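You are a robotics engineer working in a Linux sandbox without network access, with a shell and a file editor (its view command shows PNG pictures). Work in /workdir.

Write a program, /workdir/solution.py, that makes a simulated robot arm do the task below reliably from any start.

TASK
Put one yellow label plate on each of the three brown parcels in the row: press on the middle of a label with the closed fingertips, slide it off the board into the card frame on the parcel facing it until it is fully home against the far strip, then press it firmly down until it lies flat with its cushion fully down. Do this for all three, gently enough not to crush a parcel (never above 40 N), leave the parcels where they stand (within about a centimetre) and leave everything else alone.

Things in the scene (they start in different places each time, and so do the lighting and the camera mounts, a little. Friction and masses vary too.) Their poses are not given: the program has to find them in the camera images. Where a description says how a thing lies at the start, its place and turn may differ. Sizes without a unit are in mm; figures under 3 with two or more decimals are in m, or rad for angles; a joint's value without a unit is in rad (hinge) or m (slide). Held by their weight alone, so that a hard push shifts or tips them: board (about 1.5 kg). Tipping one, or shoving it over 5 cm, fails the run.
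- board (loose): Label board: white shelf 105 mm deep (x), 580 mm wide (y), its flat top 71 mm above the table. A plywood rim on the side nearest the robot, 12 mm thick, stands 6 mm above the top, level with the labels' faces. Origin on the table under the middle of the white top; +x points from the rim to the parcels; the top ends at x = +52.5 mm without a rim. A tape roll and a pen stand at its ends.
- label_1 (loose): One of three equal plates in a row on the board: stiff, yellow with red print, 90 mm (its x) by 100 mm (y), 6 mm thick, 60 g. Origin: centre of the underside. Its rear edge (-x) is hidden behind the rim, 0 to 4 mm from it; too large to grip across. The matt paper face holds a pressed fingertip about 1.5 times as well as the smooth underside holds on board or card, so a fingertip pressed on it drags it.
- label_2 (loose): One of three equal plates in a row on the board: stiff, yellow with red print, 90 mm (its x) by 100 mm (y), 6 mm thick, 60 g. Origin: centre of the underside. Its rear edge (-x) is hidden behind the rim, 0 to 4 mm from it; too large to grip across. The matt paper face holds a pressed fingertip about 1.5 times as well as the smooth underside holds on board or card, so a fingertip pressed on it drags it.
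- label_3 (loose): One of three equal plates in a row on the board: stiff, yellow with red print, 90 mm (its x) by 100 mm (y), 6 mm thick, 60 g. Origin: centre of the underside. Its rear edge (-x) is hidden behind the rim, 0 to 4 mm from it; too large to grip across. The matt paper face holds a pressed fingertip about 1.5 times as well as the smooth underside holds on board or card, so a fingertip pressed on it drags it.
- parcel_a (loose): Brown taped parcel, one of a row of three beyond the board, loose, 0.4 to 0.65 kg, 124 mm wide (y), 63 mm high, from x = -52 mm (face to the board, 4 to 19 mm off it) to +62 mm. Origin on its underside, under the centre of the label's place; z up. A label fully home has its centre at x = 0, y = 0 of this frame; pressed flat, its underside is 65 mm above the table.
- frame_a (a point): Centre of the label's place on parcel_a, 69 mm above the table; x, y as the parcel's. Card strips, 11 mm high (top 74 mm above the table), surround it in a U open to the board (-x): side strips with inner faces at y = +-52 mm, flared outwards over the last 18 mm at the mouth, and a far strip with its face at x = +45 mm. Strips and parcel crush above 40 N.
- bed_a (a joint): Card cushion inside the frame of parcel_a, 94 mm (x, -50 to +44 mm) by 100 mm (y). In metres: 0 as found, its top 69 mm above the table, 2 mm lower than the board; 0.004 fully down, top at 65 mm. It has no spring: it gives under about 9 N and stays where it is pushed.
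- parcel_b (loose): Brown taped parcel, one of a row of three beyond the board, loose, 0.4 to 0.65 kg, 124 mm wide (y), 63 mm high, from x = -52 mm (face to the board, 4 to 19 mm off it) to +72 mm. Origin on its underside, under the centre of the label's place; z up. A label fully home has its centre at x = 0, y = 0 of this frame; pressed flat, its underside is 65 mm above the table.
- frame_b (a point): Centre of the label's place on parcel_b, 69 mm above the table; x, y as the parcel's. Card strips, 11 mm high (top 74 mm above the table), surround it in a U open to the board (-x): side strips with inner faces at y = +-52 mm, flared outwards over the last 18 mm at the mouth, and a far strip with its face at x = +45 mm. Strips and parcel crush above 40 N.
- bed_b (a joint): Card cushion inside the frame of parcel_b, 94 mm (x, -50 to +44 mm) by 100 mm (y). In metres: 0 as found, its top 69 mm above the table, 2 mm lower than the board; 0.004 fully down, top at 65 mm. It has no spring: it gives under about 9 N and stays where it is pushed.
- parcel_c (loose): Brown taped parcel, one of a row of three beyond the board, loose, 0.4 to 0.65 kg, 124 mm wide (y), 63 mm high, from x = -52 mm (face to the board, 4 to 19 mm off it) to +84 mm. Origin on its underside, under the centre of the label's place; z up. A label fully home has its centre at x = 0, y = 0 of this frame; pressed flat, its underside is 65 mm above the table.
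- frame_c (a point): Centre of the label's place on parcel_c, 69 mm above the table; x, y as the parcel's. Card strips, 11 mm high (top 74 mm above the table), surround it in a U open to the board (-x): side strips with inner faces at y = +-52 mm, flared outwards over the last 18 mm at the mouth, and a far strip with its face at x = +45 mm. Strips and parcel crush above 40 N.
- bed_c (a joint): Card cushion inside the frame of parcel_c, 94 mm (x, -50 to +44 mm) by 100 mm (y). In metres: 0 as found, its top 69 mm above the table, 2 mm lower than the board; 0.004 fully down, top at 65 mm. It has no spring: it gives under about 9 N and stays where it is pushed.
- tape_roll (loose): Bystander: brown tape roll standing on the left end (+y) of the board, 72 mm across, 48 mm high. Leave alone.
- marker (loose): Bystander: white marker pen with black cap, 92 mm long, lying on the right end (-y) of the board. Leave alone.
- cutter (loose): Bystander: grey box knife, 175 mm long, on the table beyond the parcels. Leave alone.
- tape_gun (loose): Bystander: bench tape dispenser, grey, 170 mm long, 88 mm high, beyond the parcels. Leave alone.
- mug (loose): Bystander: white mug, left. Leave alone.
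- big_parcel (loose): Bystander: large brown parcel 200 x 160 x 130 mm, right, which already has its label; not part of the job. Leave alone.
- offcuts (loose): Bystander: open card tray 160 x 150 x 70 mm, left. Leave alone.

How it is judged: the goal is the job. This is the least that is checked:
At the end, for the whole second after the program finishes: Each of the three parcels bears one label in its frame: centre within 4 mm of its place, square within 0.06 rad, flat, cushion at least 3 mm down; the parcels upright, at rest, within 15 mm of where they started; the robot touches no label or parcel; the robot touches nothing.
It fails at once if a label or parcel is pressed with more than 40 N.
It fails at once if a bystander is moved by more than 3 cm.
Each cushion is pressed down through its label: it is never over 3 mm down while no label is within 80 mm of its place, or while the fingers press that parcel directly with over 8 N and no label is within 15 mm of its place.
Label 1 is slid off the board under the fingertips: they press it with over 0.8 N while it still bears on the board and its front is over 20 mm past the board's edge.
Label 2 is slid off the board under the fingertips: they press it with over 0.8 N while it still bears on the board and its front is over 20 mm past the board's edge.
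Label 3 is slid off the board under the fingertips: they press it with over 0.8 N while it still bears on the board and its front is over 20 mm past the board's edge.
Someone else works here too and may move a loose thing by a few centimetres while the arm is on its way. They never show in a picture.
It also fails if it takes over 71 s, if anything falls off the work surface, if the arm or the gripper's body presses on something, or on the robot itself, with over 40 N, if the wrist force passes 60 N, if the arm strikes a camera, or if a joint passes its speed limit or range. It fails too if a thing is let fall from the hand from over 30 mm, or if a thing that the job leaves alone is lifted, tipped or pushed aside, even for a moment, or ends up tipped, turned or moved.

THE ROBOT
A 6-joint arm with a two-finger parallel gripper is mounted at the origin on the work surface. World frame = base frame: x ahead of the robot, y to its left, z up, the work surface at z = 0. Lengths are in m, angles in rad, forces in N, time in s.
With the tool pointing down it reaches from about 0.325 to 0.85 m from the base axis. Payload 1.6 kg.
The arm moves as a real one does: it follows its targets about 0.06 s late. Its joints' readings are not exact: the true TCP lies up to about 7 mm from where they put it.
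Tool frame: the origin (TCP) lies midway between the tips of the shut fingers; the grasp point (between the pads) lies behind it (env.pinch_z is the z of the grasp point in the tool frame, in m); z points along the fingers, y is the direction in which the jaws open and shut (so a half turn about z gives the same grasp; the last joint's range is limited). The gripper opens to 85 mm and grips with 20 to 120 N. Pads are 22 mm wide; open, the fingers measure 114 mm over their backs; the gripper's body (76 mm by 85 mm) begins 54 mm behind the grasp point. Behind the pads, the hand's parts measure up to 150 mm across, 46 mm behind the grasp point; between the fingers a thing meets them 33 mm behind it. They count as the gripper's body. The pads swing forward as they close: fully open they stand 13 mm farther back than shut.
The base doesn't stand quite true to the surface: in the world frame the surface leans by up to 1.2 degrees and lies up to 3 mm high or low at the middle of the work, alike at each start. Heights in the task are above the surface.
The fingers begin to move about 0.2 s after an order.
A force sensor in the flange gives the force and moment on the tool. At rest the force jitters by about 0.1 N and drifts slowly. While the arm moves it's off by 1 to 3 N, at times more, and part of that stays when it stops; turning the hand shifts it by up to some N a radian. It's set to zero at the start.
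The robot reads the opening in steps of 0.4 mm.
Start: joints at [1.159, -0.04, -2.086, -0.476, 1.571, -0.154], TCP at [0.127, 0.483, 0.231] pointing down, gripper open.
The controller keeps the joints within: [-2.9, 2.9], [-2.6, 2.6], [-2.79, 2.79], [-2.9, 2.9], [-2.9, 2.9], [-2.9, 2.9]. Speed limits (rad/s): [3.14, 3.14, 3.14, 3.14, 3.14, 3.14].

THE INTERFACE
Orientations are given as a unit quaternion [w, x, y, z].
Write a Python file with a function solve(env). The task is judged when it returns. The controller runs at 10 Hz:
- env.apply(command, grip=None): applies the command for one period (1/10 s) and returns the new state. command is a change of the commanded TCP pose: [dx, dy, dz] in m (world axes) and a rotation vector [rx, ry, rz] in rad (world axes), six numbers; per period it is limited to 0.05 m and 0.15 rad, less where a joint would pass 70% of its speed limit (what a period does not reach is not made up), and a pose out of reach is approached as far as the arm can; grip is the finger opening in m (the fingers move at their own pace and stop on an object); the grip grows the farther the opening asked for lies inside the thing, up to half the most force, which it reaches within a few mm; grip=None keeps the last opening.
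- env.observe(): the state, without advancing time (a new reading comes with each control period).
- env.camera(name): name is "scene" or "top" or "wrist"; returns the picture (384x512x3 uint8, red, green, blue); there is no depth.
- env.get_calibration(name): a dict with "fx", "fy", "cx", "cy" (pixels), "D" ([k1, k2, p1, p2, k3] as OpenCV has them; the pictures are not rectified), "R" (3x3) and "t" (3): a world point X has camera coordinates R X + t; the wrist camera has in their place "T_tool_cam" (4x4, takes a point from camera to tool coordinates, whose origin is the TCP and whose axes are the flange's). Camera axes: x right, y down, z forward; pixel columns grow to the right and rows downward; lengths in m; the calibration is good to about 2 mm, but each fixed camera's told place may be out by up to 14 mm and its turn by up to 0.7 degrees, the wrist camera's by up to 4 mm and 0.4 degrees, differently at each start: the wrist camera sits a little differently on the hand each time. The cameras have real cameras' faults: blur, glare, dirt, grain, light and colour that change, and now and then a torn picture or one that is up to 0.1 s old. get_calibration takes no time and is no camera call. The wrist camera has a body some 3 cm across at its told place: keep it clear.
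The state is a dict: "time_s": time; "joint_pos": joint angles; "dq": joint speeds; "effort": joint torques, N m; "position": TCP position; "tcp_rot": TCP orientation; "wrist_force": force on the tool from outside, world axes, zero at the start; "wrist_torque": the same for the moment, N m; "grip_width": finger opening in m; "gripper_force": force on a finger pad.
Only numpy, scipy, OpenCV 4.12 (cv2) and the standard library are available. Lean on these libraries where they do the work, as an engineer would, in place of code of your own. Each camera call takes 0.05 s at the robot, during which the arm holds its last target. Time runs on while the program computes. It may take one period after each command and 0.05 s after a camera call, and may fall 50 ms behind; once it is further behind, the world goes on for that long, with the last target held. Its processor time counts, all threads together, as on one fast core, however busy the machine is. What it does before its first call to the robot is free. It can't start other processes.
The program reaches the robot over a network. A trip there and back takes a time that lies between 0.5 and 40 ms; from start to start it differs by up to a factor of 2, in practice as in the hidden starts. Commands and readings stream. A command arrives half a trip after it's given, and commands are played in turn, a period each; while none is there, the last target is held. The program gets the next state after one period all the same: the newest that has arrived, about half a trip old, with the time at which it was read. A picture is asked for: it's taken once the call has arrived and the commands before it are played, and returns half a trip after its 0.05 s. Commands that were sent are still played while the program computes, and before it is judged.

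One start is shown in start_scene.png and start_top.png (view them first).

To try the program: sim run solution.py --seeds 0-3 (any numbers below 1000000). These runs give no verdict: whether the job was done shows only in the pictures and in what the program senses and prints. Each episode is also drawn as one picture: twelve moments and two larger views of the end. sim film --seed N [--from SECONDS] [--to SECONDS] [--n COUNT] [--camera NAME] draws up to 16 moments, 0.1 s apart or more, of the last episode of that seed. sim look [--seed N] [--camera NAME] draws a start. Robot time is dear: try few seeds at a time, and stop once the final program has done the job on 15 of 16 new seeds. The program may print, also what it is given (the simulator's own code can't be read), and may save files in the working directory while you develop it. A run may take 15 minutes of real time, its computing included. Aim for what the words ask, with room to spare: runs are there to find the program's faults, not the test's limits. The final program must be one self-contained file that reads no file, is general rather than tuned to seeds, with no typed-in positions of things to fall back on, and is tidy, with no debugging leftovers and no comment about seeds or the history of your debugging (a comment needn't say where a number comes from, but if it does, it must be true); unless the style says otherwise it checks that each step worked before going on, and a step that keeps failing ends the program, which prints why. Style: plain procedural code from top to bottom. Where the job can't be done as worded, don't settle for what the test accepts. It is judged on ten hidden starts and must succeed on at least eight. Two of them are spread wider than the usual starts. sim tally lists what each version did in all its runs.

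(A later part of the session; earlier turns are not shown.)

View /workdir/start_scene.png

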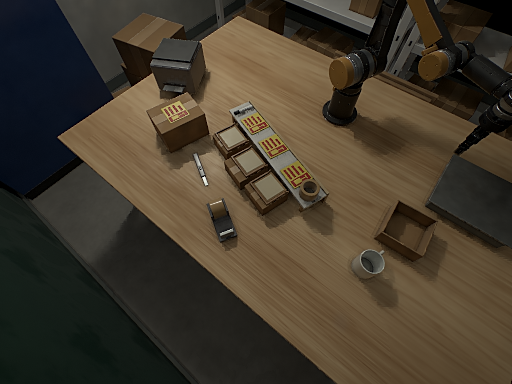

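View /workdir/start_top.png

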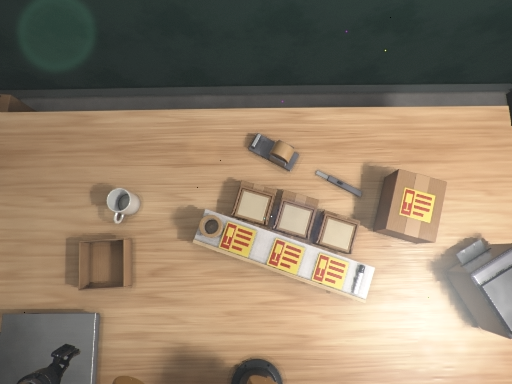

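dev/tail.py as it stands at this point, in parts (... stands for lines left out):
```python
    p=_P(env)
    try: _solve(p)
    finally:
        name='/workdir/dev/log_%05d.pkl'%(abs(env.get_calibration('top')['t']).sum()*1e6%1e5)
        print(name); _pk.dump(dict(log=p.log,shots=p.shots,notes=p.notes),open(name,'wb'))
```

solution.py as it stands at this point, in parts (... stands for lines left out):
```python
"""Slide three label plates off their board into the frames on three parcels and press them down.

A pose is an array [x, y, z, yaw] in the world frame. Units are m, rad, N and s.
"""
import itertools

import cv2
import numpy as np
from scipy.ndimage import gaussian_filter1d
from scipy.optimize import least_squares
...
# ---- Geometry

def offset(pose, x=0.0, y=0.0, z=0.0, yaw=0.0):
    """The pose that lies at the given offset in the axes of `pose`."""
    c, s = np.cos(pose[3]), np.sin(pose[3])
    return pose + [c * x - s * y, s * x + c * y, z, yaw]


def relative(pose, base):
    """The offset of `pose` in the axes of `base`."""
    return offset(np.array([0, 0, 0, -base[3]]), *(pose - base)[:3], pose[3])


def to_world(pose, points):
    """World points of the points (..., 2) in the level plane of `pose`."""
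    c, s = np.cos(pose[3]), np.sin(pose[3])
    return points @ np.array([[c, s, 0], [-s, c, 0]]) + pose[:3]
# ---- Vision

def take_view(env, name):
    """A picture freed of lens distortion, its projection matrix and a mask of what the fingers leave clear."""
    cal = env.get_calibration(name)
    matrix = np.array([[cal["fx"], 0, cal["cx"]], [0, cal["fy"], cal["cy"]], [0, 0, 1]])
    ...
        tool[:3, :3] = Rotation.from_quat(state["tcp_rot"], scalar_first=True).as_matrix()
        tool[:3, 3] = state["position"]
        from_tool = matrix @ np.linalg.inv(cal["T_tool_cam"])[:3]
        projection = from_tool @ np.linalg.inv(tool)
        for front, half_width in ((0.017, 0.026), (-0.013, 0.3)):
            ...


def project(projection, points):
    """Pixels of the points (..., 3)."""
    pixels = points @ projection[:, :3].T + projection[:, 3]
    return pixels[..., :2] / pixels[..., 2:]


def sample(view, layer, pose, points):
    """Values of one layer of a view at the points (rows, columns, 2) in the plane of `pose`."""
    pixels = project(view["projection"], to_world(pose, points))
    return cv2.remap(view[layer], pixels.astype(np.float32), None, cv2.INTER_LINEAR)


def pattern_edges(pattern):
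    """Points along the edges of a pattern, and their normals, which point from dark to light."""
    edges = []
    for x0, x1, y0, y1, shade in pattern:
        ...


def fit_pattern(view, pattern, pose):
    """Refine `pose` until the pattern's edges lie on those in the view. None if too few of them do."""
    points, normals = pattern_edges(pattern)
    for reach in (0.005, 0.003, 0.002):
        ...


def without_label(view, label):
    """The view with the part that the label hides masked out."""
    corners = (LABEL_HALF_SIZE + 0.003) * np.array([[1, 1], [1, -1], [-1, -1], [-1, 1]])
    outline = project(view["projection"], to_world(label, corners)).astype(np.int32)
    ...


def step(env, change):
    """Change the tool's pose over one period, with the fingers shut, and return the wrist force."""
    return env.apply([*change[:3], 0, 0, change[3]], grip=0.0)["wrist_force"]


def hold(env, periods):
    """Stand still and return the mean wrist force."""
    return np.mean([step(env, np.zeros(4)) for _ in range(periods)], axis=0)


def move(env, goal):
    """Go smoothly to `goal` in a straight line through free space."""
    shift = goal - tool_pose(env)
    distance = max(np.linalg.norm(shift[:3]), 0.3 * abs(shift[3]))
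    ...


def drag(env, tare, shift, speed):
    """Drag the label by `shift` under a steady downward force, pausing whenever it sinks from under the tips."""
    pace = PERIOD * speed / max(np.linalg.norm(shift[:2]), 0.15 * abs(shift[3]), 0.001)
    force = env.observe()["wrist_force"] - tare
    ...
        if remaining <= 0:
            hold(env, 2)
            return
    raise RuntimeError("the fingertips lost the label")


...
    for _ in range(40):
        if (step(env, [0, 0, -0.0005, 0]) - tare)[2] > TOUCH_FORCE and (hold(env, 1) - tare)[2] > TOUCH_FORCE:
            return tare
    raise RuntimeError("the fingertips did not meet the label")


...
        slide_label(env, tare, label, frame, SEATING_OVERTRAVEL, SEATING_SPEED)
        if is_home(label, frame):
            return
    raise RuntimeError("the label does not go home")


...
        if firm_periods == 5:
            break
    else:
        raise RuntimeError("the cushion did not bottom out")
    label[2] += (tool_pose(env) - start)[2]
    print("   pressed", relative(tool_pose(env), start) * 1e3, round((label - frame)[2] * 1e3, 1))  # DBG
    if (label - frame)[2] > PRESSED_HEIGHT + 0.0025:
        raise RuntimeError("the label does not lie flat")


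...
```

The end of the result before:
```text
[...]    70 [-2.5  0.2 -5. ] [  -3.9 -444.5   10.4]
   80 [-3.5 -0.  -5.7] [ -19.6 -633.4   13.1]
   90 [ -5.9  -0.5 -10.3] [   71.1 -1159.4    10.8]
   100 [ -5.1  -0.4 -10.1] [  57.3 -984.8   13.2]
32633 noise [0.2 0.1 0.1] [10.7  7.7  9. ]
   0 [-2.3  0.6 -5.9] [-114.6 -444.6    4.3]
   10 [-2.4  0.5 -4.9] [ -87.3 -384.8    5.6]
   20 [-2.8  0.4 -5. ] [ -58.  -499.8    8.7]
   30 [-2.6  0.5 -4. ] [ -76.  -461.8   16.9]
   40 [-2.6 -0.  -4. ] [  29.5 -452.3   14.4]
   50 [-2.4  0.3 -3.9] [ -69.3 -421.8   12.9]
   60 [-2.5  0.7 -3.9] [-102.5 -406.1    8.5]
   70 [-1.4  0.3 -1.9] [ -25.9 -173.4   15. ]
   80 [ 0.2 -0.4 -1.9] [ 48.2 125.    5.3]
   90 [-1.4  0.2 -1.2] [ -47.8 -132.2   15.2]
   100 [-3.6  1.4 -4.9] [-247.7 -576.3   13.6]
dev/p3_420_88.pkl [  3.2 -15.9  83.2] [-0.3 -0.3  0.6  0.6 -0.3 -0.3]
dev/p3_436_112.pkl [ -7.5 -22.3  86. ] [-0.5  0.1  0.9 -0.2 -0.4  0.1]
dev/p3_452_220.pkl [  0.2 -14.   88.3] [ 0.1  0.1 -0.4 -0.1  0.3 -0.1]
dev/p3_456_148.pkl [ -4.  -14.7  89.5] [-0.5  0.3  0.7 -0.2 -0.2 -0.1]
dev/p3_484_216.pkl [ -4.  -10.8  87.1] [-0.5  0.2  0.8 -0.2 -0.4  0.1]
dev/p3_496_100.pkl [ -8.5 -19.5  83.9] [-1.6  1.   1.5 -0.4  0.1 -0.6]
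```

```bash
cd /workdir; cat > solution.py <<'E'
"""Slide three label plates off their board into the frames on three parcels and press them down.

A fixed camera finds the row of labels roughly. The wrist camera then measures each label by its
print and each frame by the pale inset of its cushion. The shut fingertips drag a label in short
strides under force control, with a look after each stride, seat it and press it down.

A pose is an array [x, y, z, yaw] in the world frame. Units are m, rad, N and s.
"""
import itertools

import cv2
import numpy as np
from scipy.ndimage import gaussian_filter1d
from scipy.optimize import least_squares
from scipy.spatial.transform import Rotation

PERIOD = 0.1

# The scene
LABEL_FACE_Z = 0.077
LABEL_HALF_SIZE = np.array([0.045, 0.050])
LABEL_TO_FRAME = (0.122, 0.0, -0.008)  # roughly, from a label's face on the board to its place on the cushion
PRESSED_HEIGHT = 0.002  # of a pressed label's face above the cushion as found
THROAT_X = -0.034  # where the flared mouth of a frame ends

# Patterns on the top faces: the colour channel that shows them best, and rectangles
# (x0, x1, y0, y1, shade) in mm, lighter (+1) or darker (-1) than their surround
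LABEL_PRINT = ("green", [(-40, 40, 15, 45, -1), (-1, 29, 20, 40, 1), (25, 35, -41, 9, -1),
                         (7, 17, -41, 9, -1), (-13, -3, -41, 9, -1), (-33, -23, -25, 9, -1)])
CUSHION_INSET = ("blue", [(-43, 37, -43, 43, 1)])

# Tool offsets from a label at which the wrist camera sees it and its frame; one for each attempt
VIEWPOINTS = [(0.035, 0.0, 0.19), (0.01, 0.03, 0.24), (0.04, -0.03, 0.26), (0.02, 0.0, 0.21)]
HOVER_HEIGHT = 0.007

# The slide; x is that of the label's centre in the frame's axes
GATE_X = -0.097  # the label's front edge reaches the parcel
DROP_X = -0.034  # beyond this its rear edge may drop off the board
SEAT_X = -0.004
OVERTRAVEL = 0.002  # the fingertips slip on the label once it meets the far strip
STRIDE = 0.012
FAST, SLOW, SEATING = 0.030, 0.020, 0.010
HOME_TOLERANCE = np.array([0.002, 0.003, np.inf, 0.045])

TOUCH_FORCE = 1.5
DRAG_FORCE = 5.0
JAM_FORCE = 10.0
PRESS_FORCE = 19.0
FORCE_GAIN = 0.00006  # m per period for each N of error


# ---- Geometry

def offset(pose, x=0.0, y=0.0, z=0.0, yaw=0.0):
    """The pose that lies at the given offset in the axes of `pose`."""
    c, s = np.cos(pose[3]), np.sin(pose[3])
    return pose + [c * x - s * y, s * x + c * y, z, yaw]


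def relative(pose, base):
    """The offset of `pose` in the axes of `base`."""
    return offset(np.array([0, 0, 0, -base[3]]), *(pose - base)[:3], pose[3])


def to_world(pose, points):
    """World points of the points (..., 2) in the level plane of `pose`."""
    c, s = np.cos(pose[3]), np.sin(pose[3])
    return points @ np.array([[c, s, 0], [-s, c, 0]]) + pose[:3]


def project(projection, points):
    """Pixels of the points (..., 3)."""
    pixels = points @ projection[:, :3].T + projection[:, 3]
    return pixels[..., :2] / pixels[..., 2:]


def grid(xs, ys):
    return np.stack(np.meshgrid(xs, ys, indexing="ij"), axis=-1)


# ---- Vision

def take_view(env, name):
    """A picture freed of lens distortion, its projection matrix and a mask of what the hand leaves clear."""
    cal = env.get_calibration(name)
    matrix = np.array([[cal["fx"], 0, cal["cx"]], [0, cal["fy"], cal["cy"]], [0, 0, 1]])
    image = cv2.undistort(env.camera(name), matrix, np.asarray(cal["D"]))
    clear = np.ones(image.shape[:2], np.uint8)
    if name == "wrist":
        state = env.observe()
        tool = np.eye(4)
        tool[:3, :3] = Rotation.from_quat(state["tcp_rot"], scalar_first=True).as_matrix()
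        tool[:3, 3] = state["position"]
        from_tool = matrix @ np.linalg.inv(cal["T_tool_cam"])[:3]
        projection = from_tool @ np.linalg.inv(tool)
        for front, half_width in ((0.017, 0.026), (-0.013, 0.3)):  # the fingers, then their linkage
            outline = np.array([[front, -half_width, 0], [front, half_width, 0],
                                [-0.1, half_width, 0], [-0.1, -half_width, 0]])
            outline = project(from_tool, outline).astype(np.int32)
            cv2.fillConvexPoly(clear, outline, 0)
            cv2.fillConvexPoly(image, outline, cv2.mean(image, clear))
    else:
        projection = matrix @ np.column_stack([cal["R"], cal["t"]])
    _, green, blue = cv2.split(image.astype(np.float32))
    return {"image": image, "green": green, "blue": blue, "clear": clear, "projection": projection}


def without_label(view, label):
    """The view with the part that the label hides masked out."""
    corners = (LABEL_HALF_SIZE + 0.003) * np.array([[1, 1], [1, -1], [-1, -1], [-1, 1]])
    outline = project(view["projection"], to_world(label, corners)).astype(np.int32)
    return {**view, "clear": cv2.fillConvexPoly(view["clear"].copy(), outline, 0)}


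def sample(view, layer, pose, points):
    """Values of one layer of a view at the points (rows, columns, 2) in the plane of `pose`."""
    pixels = project(view["projection"], to_world(pose, points))
    return cv2.remap(view[layer], pixels.astype(np.float32), None, cv2.INTER_LINEAR)


def find_row(view):
    """Rough poses of the labels from left to right: three strongly coloured patches in a row. None if not seen."""
    points = grid(np.arange(0.2, 0.85, 0.004), np.arange(-0.6, 0.6, 0.004))
    plan = sample(view, "image", np.array([0, 0, LABEL_FACE_Z, 0]), points)
    lab = cv2.cvtColor(plan, cv2.COLOR_RGB2LAB).astype(np.float32)
    chroma = np.hypot(lab[..., 1] - 128, lab[..., 2] - 128)
    score = cv2.GaussianBlur(chroma, (0, 0), 7) - cv2.GaussianBlur(chroma, (0, 0), 12)
    patches = []
    for _ in range(6):
        _, strength, _, (column, row) = cv2.minMaxLoc(score)
        patches.append((points[row, column], strength))
        cv2.circle(score, (column, row), 20, 0, -1)
    patches.sort(key=lambda patch: -patch[0][1])
    best, best_strength = None, 4.0
    for trio in itertools.combinations(patches, 3):
        (left, middle, right), strengths = zip(*trio)
        yaw = np.arctan2(right[0] - left[0], left[1] - right[1])
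        poses = np.array([[*point, LABEL_FACE_Z, yaw] for point in (left, middle, right)])
        gaps = [relative(a, b) for a, b in zip(poses, poses[1:])]
        if min(strengths) > best_strength and all(abs(gap[0]) < 0.05 and 0.09 < gap[1] < 0.21 for gap in gaps):
            best, best_strength = poses, min(strengths)
    return best


def search_pattern(view, pattern, guess):
    """The pose within about 6 cm and 0.25 rad of `guess` at which the pattern correlates best with the view."""
    channel, rectangles = pattern
    xs, ys = np.arange(-46, 47, 2), np.arange(-48, 49, 2)
    template = np.zeros((len(xs), len(ys)), np.float32)
    for x0, x1, y0, y1, shade in rectangles:
        template += shade * np.outer((x0 <= xs) & (xs <= x1), (y0 <= ys) & (ys <= y1))
    span = np.arange(-108, 109, 2) / 1000
    points = grid(span, span)
    best, best_score = guess, -1.0
    for turn in np.linspace(-0.25, 0.25, 11):
        turned = offset(guess, yaw=turn)
        scores = cv2.matchTemplate(sample(view, channel, turned, points), template, cv2.TM_CCOEFF_NORMED)
        _, score, _, (column, row) = cv2.minMaxLoc(scores)
        if score > best_score:
            best, best_score = offset(turned, *points[row + len(xs) // 2, column + len(ys) // 2]), score
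    return best


def pattern_edges(rectangles):
    """Points along the edges of a pattern, and their normals, which point from dark to light."""
    edges = []
    for x0, x1, y0, y1, shade in rectangles:
        for x in range(x0 + 3, x1 - 2, 2):
            edges += [(x, y0, 0, shade), (x, y1, 0, -shade)]
        for y in range(y0 + 3, y1 - 2, 2):
            edges += [(x0, y, shade, 0), (x1, y, -shade, 0)]
    edges = np.array(edges, float)
    return edges[:, :2] / 1000, edges[:, 2:]


def edge_errors(pose, projection, pixels, points, normals, height):
    """Distances in mm from the pattern's edges at `pose` to those seen, then a weak pull towards `height`."""
    c, s = np.cos(pose[3]), np.sin(pose[3])
    homography = projection @ [[c, -s, pose[0]], [s, c, pose[1]], [0, 0, pose[2]], [0, 0, 1]]
    seen = cv2.perspectiveTransform(pixels[None], np.linalg.inv(homography))[0]
    return 1000 * np.append(np.sum((seen - points) * normals, axis=1), 0.2 * (pose[2] - height))


def fit_pattern(view, pattern, pose):
    """Refine `pose` until the pattern's edges lie on those in the view. None if too few of them do."""
    channel, rectangles = pattern
    points, normals = pattern_edges(rectangles)
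    for reach in (0.004, 0.003, 0.002):
        across = np.arange(-reach, reach, 0.0001)
        lines = points[:, None] + across[:, None] * normals[:, None]
        visible = sample(view, "clear", pose, lines).all(axis=1)
        slope = gaussian_filter1d(np.log(sample(view, channel, pose, lines) + 60), 5, axis=1, order=1)
        found = visible & (slope.max(axis=1) > 0.002)
        if found.sum() < 30:
            return None
        seen = lines[found, slope[found].argmax(axis=1)]
        pixels = project(view["projection"], to_world(pose, seen))
        fit = least_squares(edge_errors, pose, loss="cauchy", f_scale=150 * reach, x_scale=[1, 1, 3, 20], ftol=1e-4,
                            max_nfev=25, args=(view["projection"], pixels, points[found], normals[found], pose[2]))
        pose = fit.x
    agreeing = np.abs(normals[found][np.abs(fit.fun[:-1]) < 0.6]).sum(axis=0)
    expected = np.abs(normals[visible]).sum(axis=0)
    return pose if np.all(agreeing >= np.maximum(0.65 * expected, 12)) else None


def find_pattern(view, pattern, guess):
    """The pose of a pattern at or around `guess`. None if it is not seen."""
    pose = fit_pattern(view, pattern, guess)
    return fit_pattern(view, pattern, search_pattern(view, pattern, guess)) if pose is None else pose


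def surface_normal(points):
    """Normal of the plane through the points, taken as upright in a direction that they do not span."""
    spread = points - points.mean(axis=0)
    slopes = np.linalg.solve(spread[:, :2].T @ spread[:, :2] + 0.001 * np.eye(2), spread[:, :2].T @ spread[:, 2])
    return np.append(-slopes, 1)


# ---- Motion

def tool_pose(env):
    state = env.observe()
    heading = Rotation.from_quat(state["tcp_rot"], scalar_first=True).apply([1, 0, 0])
    return np.array([*state["position"], np.arctan2(heading[1], heading[0])])


def step(env, change):
    """Change the tool's pose over one period, with the fingers shut, and return the wrist force."""
    return env.apply([*change[:3], 0, 0, change[3]], grip=0.0)["wrist_force"]


def hold(env, periods):
    """Stand still and return the mean wrist force."""
    return np.mean([step(env, np.zeros(4)) for _ in range(periods)], axis=0)


def move(env, goal):
    """Go smoothly to `goal` in a straight line through free space."""
    shift = goal - tool_pose(env)
    distance = max(np.linalg.norm(shift[:3]), 0.4 * abs(shift[3]))
    periods = int(np.ceil(2.5 * np.sqrt(distance) / PERIOD)) + 1
    for share in np.diff(-0.5 * np.cos(np.linspace(0, np.pi, periods + 1))):
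        step(env, share * shift)
    hold(env, 2)


def lift(env, height):
    move(env, offset(tool_pose(env), z=height))


def square_tool(env, normal):
    """Point the fingers against `normal`, so that both tips bear on a label and can steer it."""
    fingers = Rotation.from_quat(env.observe()["tcp_rot"], scalar_first=True).apply([0, 0, 1])
    turn, _ = Rotation.align_vectors([-normal], [fingers])
    env.apply([0, 0, 0, *turn.as_rotvec()])
    hold(env, 1)


def drag(env, tare, shift, speed):
    """Drag the label by `shift` under a steady downward force, pausing whenever it sinks from under the tips."""
    periods = np.ceil(max(np.linalg.norm(shift[:2]), 0.2 * abs(shift[3]), 0.001) / (speed * PERIOD) - 0.1)
    force = env.observe()["wrist_force"] - tare
    remaining = periods
    for _ in range(int(periods) + 20):
        arrived = remaining <= 0
        advance = min(np.clip(force[2] - 2.0, 0, 1), remaining)
        remaining -= advance
        change = shift * advance / periods
        change[2] = FORCE_GAIN * (force[2] - DRAG_FORCE)
        force = step(env, change) - tare
        if np.linalg.norm(force[:2]) > JAM_FORCE or force[2] > PRESS_FORCE:
            raise RuntimeError("the fingertips met too much resistance")
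        if arrived:
            return
    raise RuntimeError("the fingertips lost the label")


# ---- The steps of the job. They update the poses they are given in place, and raise RuntimeError if they fail.

def locate_row(env):
    """Rough poses of the labels from a fixed camera."""
    for name in ("top", "scene") * 3:
        labels = find_row(take_view(env, name))
        if labels is not None:
            return labels
    raise RuntimeError("no row of three labels is in sight")


def survey_row(env, labels):
    """Measure the row with the wrist camera and square the tool to it. Returns the poses of the frames."""
    for viewpoint in VIEWPOINTS:
        move(env, offset(labels[1], *viewpoint))
        view = take_view(env, "wrist")
        frames, points = [], []
        for label in labels:
            seen = find_pattern(view, LABEL_PRINT, label)
            if seen is not None:
                label[:] = seen
                points.append(seen[:3])
            frames.append(offset(label, *LABEL_TO_FRAME))
            seen = find_pattern(view, CUSHION_INSET, frames[-1])
            if seen is not None:
                frames[-1] = seen
                points.append(seen[:3] - [0, 0, LABEL_TO_FRAME[2]])
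        if len(points) >= 4:
            square_tool(env, surface_normal(np.array(points)))
            return frames
    raise RuntimeError("the wrist camera does not see the labels and frames")


def is_covered(label, frame):
    """Whether the label hides half of the cushion or more."""
    return relative(label, frame)[0] > -0.05


def is_home(label, frame):
    return np.all(np.abs(relative(label, frame)) < HOME_TOLERANCE)


def survey_pair(env, label, frame, viewpoint):
    """Measure a label and its frame from above, in case either has been moved."""
    move(env, offset(label, *viewpoint))
    view = take_view(env, "wrist")
    seen = find_pattern(view, LABEL_PRINT, label)
    if seen is None:
        raise RuntimeError("the label is not in sight")
    label[:] = seen
    if not is_covered(label, frame):
        seen = find_pattern(without_label(view, label), CUSHION_INSET, frame)
        if seen is None:
            raise RuntimeError("the frame is not in sight")
        frame[:] = seen


def look_closely(env, label, frame):
    """Measure the label under the fingers again, and its frame if it shows. Returns whether the frame did."""
    for _ in range(3):
        view = take_view(env, "wrist")
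        seen = find_pattern(view, LABEL_PRINT, label)
        if seen is not None:
            break
    else:
        raise RuntimeError("the label is not under the fingers")
    label[:] = seen
    seen = fit_pattern(without_label(view, label), CUSHION_INSET, frame)
    if seen is None or abs(seen[2] - frame[2]) > 0.006:
        return False
    x, y, z, yaw = relative(seen, frame)
    frame[:] = offset(frame, 0.3 * x, y, 0.0, yaw)  # x is smoothed, as a stale picture errs along the slide
    return True


def touch_label(env, label, frame):
    """Set the fingertips on the middle of the label. Returns the wrist force from before the contact."""
    for _ in range(3):
        move(env, offset(label, z=HOVER_HEIGHT))
        if not look_closely(env, label, frame) and not is_covered(label, frame):
            raise RuntimeError("the frame is not where it was")
        if np.linalg.norm((label - tool_pose(env))[:2]) < 0.004:
            break
    else:
        raise RuntimeError("the fingertips do not get over the middle of the label")
    tare = hold(env, 2)
    for _ in range(35):
        if (step(env, [0, 0, -0.0006, 0]) - tare)[2] > TOUCH_FORCE and (hold(env, 1) - tare)[2] > TOUCH_FORCE:
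            return tare
    raise RuntimeError("the fingertips did not meet the label")


def slide_by(env, tare, label, frame, stride, speed):
    """Slide the label by `stride`, given in the frame's axes, and measure where it went."""
    shift = offset(frame, *stride) - frame
    drag(env, tare, shift, speed)
    label += shift
    look_closely(env, label, frame)
    if np.linalg.norm((label - tool_pose(env))[:2]) > 0.018:
        raise RuntimeError("the fingertips slipped off the middle of the label")


def slide_in(env, tare, label, frame):
    """Line the label up with the frame's mouth and steer it in, backing out a little if a corner catches."""
    caught = False
    for _ in range(30):
        x, y, _, yaw = relative(label, frame)
        if x > SEAT_X - 0.003:
            return
        # The part of the label that is between the strips, or about to be, is kept on the centre line.
        lead = (LABEL_HALF_SIZE[0] + min(THROAT_X - x, LABEL_HALF_SIZE[0])) / 2
        stride = np.array([min(STRIDE, SEAT_X - x), -y - 0.3 * lead * yaw, 0, -yaw])
        if x < GATE_X - 0.002:
            stride[0] = GATE_X - x
            stride /= np.ceil(np.linalg.norm(stride[:2]) / (2 * STRIDE))
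        elif caught or abs(yaw) > 0.06 or abs(y + lead * yaw) > 0.003:
            stride[0] = -STRIDE / 2
        slide_by(env, tare, label, frame, stride, FAST if x + stride[0] < DROP_X else SLOW)
        caught = x > GATE_X and relative(label, frame)[0] < x + stride[0] - STRIDE / 2
    raise RuntimeError("the label does not go into the frame")


def seat_label(env, tare, label, frame):
    """Push the label home against the far strip."""
    for _ in range(3):
        x, y, _, yaw = relative(label, frame)
        slide_by(env, tare, label, frame, [max(OVERTRAVEL - x, 0), -y / 2, 0, -yaw / 2], SEATING)
        if is_home(label, frame):
            return
    raise RuntimeError("the label does not go home")


def press_label(env, tare, label, frame):
    """Press until the cushion bears the full force for half a second, let go, and check how the label lies."""
    start = tool_pose(env)
    force = env.observe()["wrist_force"] - tare
    firm_periods = 0
    for _ in range(40):
        change = FORCE_GAIN * (force - [0, 0, PRESS_FORCE]) * [0.2, 0.2, 1]
        force = step(env, [*np.clip(change, -0.0007, 0.0007), 0]) - tare
        firm_periods = firm_periods + 1 if force[2] > 0.8 * PRESS_FORCE else 0
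        if firm_periods == 5:
            break
    else:
        raise RuntimeError("the cushion did not bottom out")
    label[2] += (tool_pose(env) - start)[2]
    lift(env, 0.02)
    look_closely(env, label, frame)
    if not is_home(label, frame):
        raise RuntimeError("the label did not stay home")
    if (label - frame)[2] > PRESSED_HEIGHT + 0.003:
        raise RuntimeError("the label does not lie flat")


def place_label(env, name, label, frame):
    for viewpoint in VIEWPOINTS:
        try:
            survey_pair(env, label, frame, viewpoint)
            tare = touch_label(env, label, frame)
            slide_in(env, tare, label, frame)
            seat_label(env, tare, label, frame)
            press_label(env, tare, label, frame)
            return
        except RuntimeError as error:
            print(f"An attempt at the {name} label failed: {error}.")
            lift(env, 0.02)
    raise RuntimeError(f"the {name} label could not be placed in {len(VIEWPOINTS)} attempts")


def solve(env):
    try:
        labels = locate_row(env)
        frames = survey_row(env, labels)
        for name, index in (("middle", 1), ("left", 0), ("right", 2)):
            place_label(env, name, labels[index], frames[index])
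        print("All three labels are home and pressed down.")
    except RuntimeError as error:
        print(f"Stopped: {error}.")
    lift(env, 0.05)
E
cat > dev/tail.py <<'E'

import pickle as _pk
np.set_printoptions(suppress=True, precision=1, linewidth=220)
_solve,_look,_touch,_press,_normal,_pair,_row = solve,look_closely,touch_label,press_label,surface_normal,survey_pair,survey_row
_S={}
class _P:
    def __init__(s, env): s.e=env; s.log=[]; s.shots=[]; s.notes=[]; s.looks=[]
    def apply(s,c,grip=None):
        st=s.e.apply(c,grip=grip); s.log.append((np.array(c),st)); return st
    def observe(s): return s.e.observe()
    def get_calibration(s,n): return s.e.get_calibration(n)
    def camera(s,n):
        im=s.e.camera(n); s.shots.append((n,im,s.e.observe(),s.e.get_calibration(n))); return im
def surface_normal(p):
    n=_normal(p); print('normal',len(p),n[:2]*1e3); return n
def survey_row(env,l):
    l0=l.copy(); r=_row(env,l); print('row',l[1]*1e3,'corr',((l-l0)[:,:2]*1e3).ravel()); return r
def survey_pair(env,l,f,v):
    l0,f0=l.copy(),f.copy(); _pair(env,l,f,v); _S['f0']=f.copy(); _S['tr']=[]
    print('pair t=%.1f'%env.observe()['time_s'],relative(l,f)*1e3,'moved',relative(l,l0)[:2]*1e3,relative(f,f0)[:2]*1e3)
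def look_closely(env,l,f):
    r=_look(env,l,f); e=(env.observe()['time_s'],relative(l,f)*1e3,relative(l,tool_pose(env))*1e3,relative(f,_S['f0'])*1e3,r,len(env.shots)-1)
    env.looks.append(e); _S['tr'].append(e)
    if VERBOSE: print('   %.1f'%e[0],*e[1:])
    return r
def touch_label(env,l,f):
    t=_touch(env,l,f); env.notes.append((len(env.log),t,f.copy())); return t
def press_label(env,t,l,f):
    n=len(env.log); z=tool_pose(env)[2]; _press(env,t,l,f); tr=_S['tr']
    A=np.array([e[1] for e in tr if e[1][0]>-88])
    print('  END',tr[-1][1],'seatx %.1f'%tr[-2][1][0],'travel %.1f'%(1e3*(z-min(s['position'][2] for c,s in env.log[n:]))),'maxy %.1f maxyaw %.0f'%tuple(abs(A).max(0)[[1,3]]),'slip',(tr[-2][2]-tr[0][2])[[0,1,3]],'frame',tr[-1][3][[0,1,3]],'looks',len(tr))
def solve(env):
    p=_P(env)
    try: _solve(p)
    finally:
        p.camera('top')
        name='/workdir/dev/log_%05d.pkl'%(abs(env.get_calibration('top')['t']).sum()*1e6%1e5)
        print(name,'shots',len(p.shots),'looks',len(p.looks)); _pk.dump(dict(log=p.log,shots=p.shots,notes=p.notes,looks=p.looks),open(name,'wb'))
E
cat > dev/go.sh <<'E'
cd /workdir; (cat solution.py; echo "VERBOSE=${2:-0}"; cat dev/tail.py) > dev/run.py; sim run dev/run.py --seeds $1 | grep -v "printed:"
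E
bash dev/go.sh 0-2 1; python3 dev/plot.py dev/log_89292.pkl dev/log_59491.pkl dev/log_32633.pkl
```

View /workdir/dev/m.png

```text
seed 0: ran (49.02 s, 0.26 s of it while the program computed)
  peaks (forces smoothed over 0.04 s; joint_speed as a share of its limit): {'wrist_N': 19.78, 'joint_speed': 0.41}
    normal 6 [0.8 6.9]
    row [467.6 -76.1  87.3 -64. ] corr [-8.8 -6.8 -8.4 -0.1 -7.5  2.8]
    pair t=3.6 [-117.1   19.9    6.2  -71.7] moved [-0.4  0.2] [-0.2  0.1]
       5.1 [-116.5   19.9    8.   -74.7] [ 0.9 -1.  -5.3 -1.2] [ 0.  -1.   0.   1.8] True 3
       7.2 [-106.6   13.3    8.   -31.1] [ 0.8 -1.1  1.7  3.3] [ 0.  -1.2  0.   1.9] True 4
       8.0 [-97.    0.9   8.1  12.6] [ 0.6 -0.8  1.7 15.4] [ 0.  -1.5  0.   1.3] True 5
       8.5 [-86.4  -2.9   8.   26. ] [-0.  -0.5  1.7 44.4] [ 0.  -1.5  0.   1.3] False 6
       9.1 [-74.2   0.3   7.9  28.1] [-0.4 -0.5  1.7 71.1] [ 0.  -1.5  0.   1.3] False 7
       9.6 [-62.4  -0.3   7.8  14. ] [-0.7 -0.4  1.6 85. ] [ 0.  -1.4  0.   1.2] True 8
       10.2 [-50.3  -0.2   7.    1.9] [-0.5 -0.3  1.  86.8] [-0.  -1.4  0.   1. ] True 9
       10.7 [-38.3  -0.    6.7  -6.1] [-0.5 -0.4  1.2 80.6] [-0.  -1.4  0.   0.9] True 10
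       11.6 [-26.3   0.    6.3   2.1] [-0.6 -0.4  1.2 82.4] [ 0.  -1.5  0.   0.7] True 11
       12.3 [-14.4   0.2   6.   11.9] [-0.7 -0.3  1.2 94.3] [ 0.  -1.5  0.   0.7] False 12
       13.6 [-7.6 -0.1  5.2  8.5] [ -4.6  -0.5   1.5 103. ] [ 0.  -1.5  0.   0.7] False 13
       13.9 [-4.3  0.   5.1  8.5] [ -4.8  -0.5   1.4 111.5] [ 0.  -1.5  0.   0.7] False 14
       14.8 [-0.6  0.1  5.   7.5] [ -7.2  -0.7   1.5 114.9] [ 0.  -1.5  0.   0.7] False 15
       17.0 [-1.3  0.4  0.9 -0.9] [ -6.5  -0.9 -15.  106.3] [ 0.  -1.5  0.   0.7] False 16
      END [-1.3  0.4  0.9 -0.9] seatx -0.6 travel 4.2 maxy 2.9 maxyaw 28 slip [ -8.    0.3 116.1] frame [ 0.  -1.5  0.7] looks 14
    pair t=18.7 [-122.2   -5.9    7.8  -28.7] moved [-0.   0.9] [ 0.8 -0.2]
       20.1 [-122.1   -5.8    9.   -28.6] [-0.4 -0.1 -6.4  1. ] [-0.  -0.5  0.   0.8] True 18
       22.5 [-109.8   -2.7    8.9  -16.1] [ 0.1 -0.7  1.8  0. ] [ 0.  -0.8  0.   0.4] True 19
       23.1 [-96.6   0.4   8.8   2.1] [ 0.1 -0.7  1.7  0.7] [ 0.  -0.9  0.   0.5] True 20
       23.7 [-84.6   0.6   8.7   4.3] [ 0.1 -0.7  1.7  3.2] [ 0.  -0.9  0.   0.5] False 21
       24.2 [-72.6   0.3   8.5  -0.5] [ 0.1 -0.7  1.7  3.7] [ 0.  -0.9  0.   0.5] False 22
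       24.8 [-60.6  -0.1   8.3  -1.3] [ 0.  -0.7  1.5  4.1] [ 0.  -1.1  0.   1.1] True 23
       25.3 [-48.4  -0.6   7.7   1. ] [ 0.2 -0.7  1.3  4.6] [-0.  -1.2  0.   0.7] True 24
       25.9 [-36.2  -0.9   7.3   2.4] [ 0.2 -0.6  1.3  7.2] [-0.1 -1.2  0.  -0.1] True 25
       26.6 [-24.3   0.8   7.1   0.1] [ 0.2 -0.7  1.3  5.1] [-0.1 -1.2  0.  -0.9] True 26
       28.0 [-13.7   0.7   6.    5. ] [-1.5 -0.6  1.6  9.7] [-0.1 -1.2  0.  -0.9] False 27
       28.6 [-4.1  0.5  5.9  4. ] [-1.5 -0.6  1.6 11.5] [-0.1 -1.2  0.  -0.9] False 28
       29.5 [-0.   0.4  5.9  2.8] [-3.3 -0.6  1.6 11.6] [-0.1 -1.2  0.  -0.9] False 29
       31.8 [-1.1  0.4  1.8  0.7] [ -3.    1.  -14.6  13.3] [-0.1 -1.2  0.  -0.9] False 30
      END [-1.1  0.4  1.8  0.7] seatx -0.0 travel 4.2 maxy 0.9 maxyaw 5 slip [-2.9 -0.5 10.6] frame [-0.1 -1.2 -0.9] looks 13
    pair t=33.6 [-124.7    6.3    5.2   16. ] moved [-1.5  0.1] [-1.2 -1.1]
       35.0 [-123.9    6.6    7.7   14. ] [ 0.  -1.2 -5.3 -1.1] [-0.  -1.1  0.   1.7] True 32
       37.1 [-111.6    2.5    7.7   27.5] [ 0.1 -1.1  1.7 19.7] [-0.  -1.1  0.   1. ] True 33
       37.8 [-97.6  -0.1   7.6  38.1] [-0.6 -0.8  1.6 58.1] [ 0.  -1.1  0.   1.1] True 34
       38.3 [-85.7   0.5   7.5  41.6] [-1.4 -0.7  1.6 98.8] [ 0.  -1.1  0.   1.1] False 35
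       38.9 [-74.2  -0.3   7.4  30.6] [ -2.   -0.6   1.5 129.4] [ 0.  -1.1  0.   1.1] False 36
       39.4 [-62.2  -0.5   7.1  14.1] [ -2.   -0.6   1.4 144.2] [-0.1 -0.9  0.   1.9] True 37
       40.0 [-50.5  -0.    6.5   9.9] [ -2.   -0.6   1.2 153.4] [ 0.1 -0.9  0.   1.2] True 38
       40.6 [-38.5  -0.1   6.3  11.2] [ -2.2  -0.5   1.4 164.5] [ 0.  -0.9  0.   1.1] True 39
       41.4 [-26.6  -0.    5.9   9. ] [ -2.3  -0.5   1.3 173.6] [-0.  -0.8  0.   1.2] True 40
       42.7 [-16.9  -0.5   4.7  17.1] [ -4.9  -1.1   1.4 190.8] [-0.  -0.8  0.   1.2] False 41
       43.5 [-5.4 -0.   4.6 19.2] [ -5.3  -1.2   1.3 210.1] [-0.  -0.8  0.   1.2] False 42
       44.4 [-1.3  0.1  4.4 17.7] [ -8.4  -1.8   1.2 218.4] [-0.  -0.8  0.   1.2] False 43
       46.8 [-1.8  0.5  0.6  8.7] [ -7.4  -1.9 -14.5 208.8] [-0.  -0.8  0.   1.2] False 44
      END [-1.8  0.5  0.6  8.7] seatx -1.3 travel 4.2 maxy 0.5 maxyaw 42 slip [ -8.4  -0.6 219.5] frame [-0.  -0.8  1.2] looks 13
    All three labels are home and pressed down.
    /workdir/dev/log_89292.pkl shots 46 looks 40
seed 1: ran (52.07 s, 0.3 s of it while the program computed)
  peaks (forces smoothed over 0.04 s; joint_speed as a share of its limit): {'wrist_N': 20.27, 'joint_speed': 0.34}
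    normal 6 [-63.7 -35.4]
    row [497.4 137.   85.3  55.2] corr [  8.  -15.4   9.4 -15.    8.4 -11.5]
    pair t=3.4 [-122.8  -10.1    8.8   28.4] moved [ 0.1 -0.3] [-0.1 -0.3]
       4.9 [-122.9   -9.8    8.3   23.5] [-0.3 -1.  -8.  -3.8] [ 0.  -0.1  0.   2.8] True 3
       7.3 [-110.3   -5.3    8.3    7.4] [ 0.1 -1.2  0.8 -8.6] [ 0.1 -0.3  0.   2. ] True 4
       8.0 [-97.   -0.2   8.1  -3.6] [  0.1  -1.2   0.8 -13.2] [ 0.1 -0.3  0.   1. ] True 5
       8.5 [-85.2   1.3   8.    3.1] [  0.1  -1.2   0.8 -11.1] [ 0.1 -0.3  0.   1. ] False 6
       9.1 [-73.4   1.5   8.    4.6] [ 0.1 -1.1  0.8 -7. ] [ 0.1 -0.3  0.   1. ] False 7
       9.6 [-61.3  -0.1   7.8   8. ] [ 0.1 -1.   0.7  1.8] [ 0.2 -0.6  0.   1.4] True 8
       10.2 [-48.9  -1.5   7.   12.2] [ 0.1 -0.9  0.3 14.1] [ 0.2 -0.7  0.   1.3] True 9
       10.7 [-36.7  -1.3   6.7   7.8] [ 0.1 -0.9  0.4 23.4] [ 0.2 -0.7  0.   1. ] True 10
       11.5 [-24.7  -0.1   6.4  -1. ] [ 0.1 -0.9  0.4 22.7] [ 0.3 -0.7  0.   1.6] True 11
       12.8 [-14.4   1.2   5.3  -4.1] [-1.7 -0.5  0.7 17.7] [ 0.3 -0.7  0.   1.6] False 12
       13.6 [-4.4  1.9  5.3 -3. ] [-1.7 -0.6  0.8 11.9] [ 0.3 -0.7  0.   1.6] False 13
       14.4 [ 0.2  1.8  5.3 -3. ] [-3.2 -0.6  0.8  9.1] [ 0.3 -0.7  0.   1.6] False 14
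       16.9 [-1.1  1.6  1.3 -1.9] [ -3.3   2.2 -14.4  14.4] [ 0.3 -0.7  0.   1.6] False 15
      END [-1.1  1.6  1.3 -1.9] seatx 0.2 travel 4.3 maxy 1.9 maxyaw 12 slip [-2.9  0.3 12.9] frame [ 0.3 -0.7  1.6] looks 13
    pair t=18.5 [-119.7   16.4  -46.4  -60.4] moved [0.7 0.1] [0.8 1.2]
       20.0 [-119.6   16.1  -45.4  -58.9] [-0.6 -0.2 -6.6  2.9] [0. 0. 0. 0.] False 17
    An attempt at the left label failed: the frame is not where it was.
    pair t=22.2 [-116.    11.5  -56.2  -59.3] moved [-0.4  0.4] [-3.9  5.1]
       23.9 [-115.6   11.1  -54.5  -60.4] [-0.4  0.2 -5.9 -0.1] [0. 0. 0. 0.] False 19
    An attempt at the left label failed: the frame is not where it was.
    pair t=26.2 [-120.2   21.   -55.3  -56.5] moved [-0.3  0.2] [ 4.2 -9.7]
       27.9 [-119.    19.6  -54.9  -59.4] [-0.1 -0.7 -7.2 -3.9] [-0.9  1.   0.  -0.2] True 21
       30.1 [-108.8   11.1  -54.8  -15.2] [ 0.1 -0.   0.8 15.5] [-0.6  1.7  0.   2.7] True 22
       30.9 [-97.3   0.7 -54.9  32.9] [-0.2  0.5  0.7 48.4] [-0.6  1.7  0.   2.7] False 23
       31.4 [-86.8   0.5 -55.   51.4] [-1.5  1.   0.7 98. ] [-0.6  1.7  0.   2.7] False 24
       32.0 [-79.    1.  -55.1 104.5] [ -6.    2.4   0.7 202.5] [-0.6  1.7  0.   2.7] False 25
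       32.9 [-82.8  -0.6 -55.  128.2] [ -6.4   3.6   0.7 332.3] [-0.6  1.7  0.   2.7] False 26
       34.0 [-87.4  -1.9 -55.  132. ] [ -6.5   4.4   0.7 467.1] [-0.6  1.7  0.   2.7] False 27
       35.0 [-91.8  -2.4 -55.  119.2] [ -6.7   5.    0.6 588. ] [-0.6  1.7  0.   2.7] False 28
       36.0 [-96.2  -3.4 -55.   99. ] [ -6.8   5.3   0.5 676. ] [-1.2  3.2  0.  -5.6] True 29
       36.8 [-101.4   -0.9  -55.1   67.1] [ -6.9   5.5   0.4 743.2] [-1.2  3.2  0.  -5.6] False 30
       37.5 [-99.    2.3 -55.1  56.8] [ -7.3   5.3   0.4 797.6] [-1.2  3.2  0.  -5.6] False 31
       38.0 [-98.2   1.4 -55.2  49.6] [ -7.8   5.1   0.4 847.5] [-1.2  5.1  0.  -0.1] True 32
       38.6 [-101.1    1.8  -55.2   39.4] [ -8.    5.6   0.4 888.4] [-2.1  3.2  0.  -0.6] True 33
       39.0 [-98.3   1.5 -55.4  47.8] [ -8.7   5.4   0.2 935. ] [-2.4  1.3  0.  -1.1] True 34
       39.6 [-100.6    0.1  -55.3   44.3] [ -9.1   5.8   0.2 984.7] [-3.6 -0.6  0.  -1.7] True 35
       40.0 [-98.    0.5 -55.2  48.2] [  -9.7    5.5    0.3 1032.1] [-4.3 -1.5  0.  -0.9] True 36
       40.6 [-87.2  -0.5 -55.3  66.2] [ -11.2    4.     0.3 1096.8] [-4.3 -1.5  0.  -0.9] False 37
       41.2 [-89.8   0.9 -55.3  52.9] [ -11.4    4.3    0.3 1153.7] [-4.5 -4.3  0.  -1.4] True 38
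       41.8 [-93.7   0.3 -55.1  34.1] [ -11.5    4.4    0.5 1187.2] [-5.6 -5.8  0.  -3.5] True 39
       42.4 [-84.4   1.8 -55.   49. ] [ -11.9    3.9    0.5 1230.2] [-5.6 -5.8  0.  -3.5] False 40
       42.9 [-87.8   1.1 -54.9  29.7] [ -12.1    4.2    0.6 1263.7] [-6.4 -7.   0.  -2.1] True 41
       43.5 [-82.9   0.2 -54.9  40.8] [ -14.8   -1.7    0.7 1302.1] [-6.4 -7.   0.  -2.1] False 42
       43.9 [-86.2  -1.2 -54.9  18.5] [ -14.7   -1.6    0.8 1325.7] [-6.4 -7.   0.  -2.1] False 43
    An attempt at the left label failed: the label is not under the fingers.
    pair t=47.6 [-100.6  -10.8  -66.6   16.9] moved [-12.   -0.4] [14.3 10.2]
       49.1 [-100.4  -11.2  -66.3   17.3] [-0.4 -0.3 -7.4  0.8] [0. 0. 0. 0.] False 48
    An attempt at the left label failed: the frame is not where it was.
    Stopped: the left label could not be placed in 4 attempts.
    /workdir/dev/log_59491.pkl shots 50 looks 39
seed 2: ran (42.71 s, 0.27 s of it while the program computed)
  peaks (forces smoothed over 0.04 s; joint_speed as a share of its limit): {'wrist_N': 13.06, 'joint_speed': 0.4}
    normal 6 [ 1.1 21.9]
    row [422.6 -38.4  86.4 -23.3] corr [-12.4  -1.9 -13.4  -2.4 -13.4  -0.9]
    pair t=3.6 [-120.4    5.7    8.2  -37.7] moved [ 0.  -0.1] [-0.2  0.1]
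       5.0 [-120.6    5.9    7.9  -36.9] [-0.1 -0.1 -7.4  1.5] [-0.   0.3  0.   0.4] True 3
       7.3 [-109.3    3.1    7.7  -22.1] [-0.3  0.1  0.1 -2.9] [-0.1  0.1  0.  -0.6] True 4
       7.9 [-96.8   0.1   7.7   0.4] [-0.2  0.1  0.2 -3. ] [-0.   0.   0.  -1.7] True 5
       8.5 [-84.6   0.1   7.5   1.5] [-0.3  0.1  0.1 -2.8] [-0.   0.   0.  -1.7] False 6
       9.0 [-80.1   0.5   7.4  -4.6] [-0.3  0.1  0.1 -2.3] [7.6 0.2 0.  3.4] True 7
       9.4 [-84.9   1.4   7.4   1.7] [-0.2  0.1  0.2 -1.3] [7.6 0.2 0.  3.4] False 8
       9.9 [-74.4  -1.1   7.4   0.3] [-0.2  0.1  0.2 -0.4] [7.6 0.2 0.  3.4] False 9
       10.5 [-61.6  -0.5   6.8   0. ] [-0.   0.  -0.2 -2.4] [7.2 0.1 0.  1.2] True 10
       11.0 [-49.4   0.1   6.4  -2.3] [-0.1  0.  -0.2 -4.8] [7.  0.1 0.  1.2] True 11
       11.7 [-37.2  -0.2   6.2   3.6] [-0.1  0.  -0.1 -3.7] [ 6.8  0.2  0.  -1.2] True 12
       12.4 [-25.2   0.    5.9   3.3] [-0.1  0.1 -0.1 -0.4] [ 6.8  0.2  0.  -1.2] False 13
       13.7 [-16.5  -0.6   4.9  -6.5] [-3.7 -0.1  0.2 -6.8] [ 6.8  0.2  0.  -1.2] False 14
       14.4 [-7.  -0.2  4.8 -3.4] [ -6.   -0.3   0.2 -10.1] [ 6.8  0.2  0.  -1.2] False 15
       15.5 [-7.  -0.1  4.8 -4.6] [-14.8  -0.3   0.3 -14.1] [ 6.8  0.2  0.  -1.2] False 16
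       16.5 [-6.9 -0.1  4.7 -5.4] [-23.7  -0.5   0.3 -16.4] [ 6.8  0.2  0.  -1.2] False 17
    An attempt at the middle label failed: the fingertips slipped off the middle of the label.
    pair t=18.8 [-7.3 -0.5  3.  -1.5] moved [-0.4 -0.4] [0. 0.]
       20.4 [-7.2 -0.1  4.9 -1.3] [-0.4  0.5 -5.6  0.2] [0. 0. 0. 0.] False 19
       22.1 [-7.  -0.1  4.5 -2.5] [-2.4  1.   0.2 -2.3] [0. 0. 0. 0.] False 20
       23.1 [-7.  -0.   4.4 -4.1] [-12.1   0.6   0.2  -5.1] [0. 0. 0. 0.] False 21
       24.2 [-7.  -0.1  4.3 -3.3] [-21.    0.5   0.2  -6.4] [0. 0. 0. 0.] False 22
    An attempt at the middle label failed: the fingertips slipped off the middle of the label.
    pair t=26.5 [-7.5 -0.9  3.  -1. ] moved [-0.5 -0.8] [0. 0.]
       28.2 [-7.1  0.1  4.3 -0.9] [-0.1  1.8 -6.2  0.3] [0. 0. 0. 0.] False 24
       29.8 [-6.7 -0.1  4.1 -2.2] [-1.7  1.6  0.2 -2.5] [0. 0. 0. 0.] False 25
       30.9 [-7.  -0.   4.  -4.6] [-11.3   1.6   0.2  -5.5] [0. 0. 0. 0.] False 26
       31.9 [-6.9 -0.1  4.1 -4.6] [-20.4   1.3   0.3  -8.1] [0. 0. 0. 0.] False 27
    An attempt at the middle label failed: the fingertips slipped off the middle of the label.
    pair t=34.1 [-7.2 -0.4  3.2  2.5] moved [-0.3 -0.4] [0. 0.]
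       35.6 [-7.2 -0.1  4.1 -0.6] [-0.5  0.1 -6.5 -3.5] [0. 0. 0. 0.] False 29
       37.4 [-7.  -0.   3.8 -2.8] [-2.4  0.9  0.2 -6.3] [0. 0. 0. 0.] False 30
       38.6 [-7.   0.   3.7 -5. ] [-12.2   0.5   0.2  -9.8] [0. 0. 0. 0.] False 31
       39.7 [-7.  -0.   3.7 -4.4] [-21.1   0.3   0.3 -11.9] [0. 0. 0. 0.] False 32
    An attempt at the middle label failed: the fingertips slipped off the middle of the label.
    Stopped: the middle label could not be placed in 4 attempts.
    /workdir/dev/log_32633.pkl shots 34 looks 27
seed 0 drawn, picture: /workdir/pics/film_24_0.png
seed 1 drawn, picture: /workdir/pics/film_24_1.png
seed 2 drawn, picture: /workdir/pics/film_24_2.png
3 run
```

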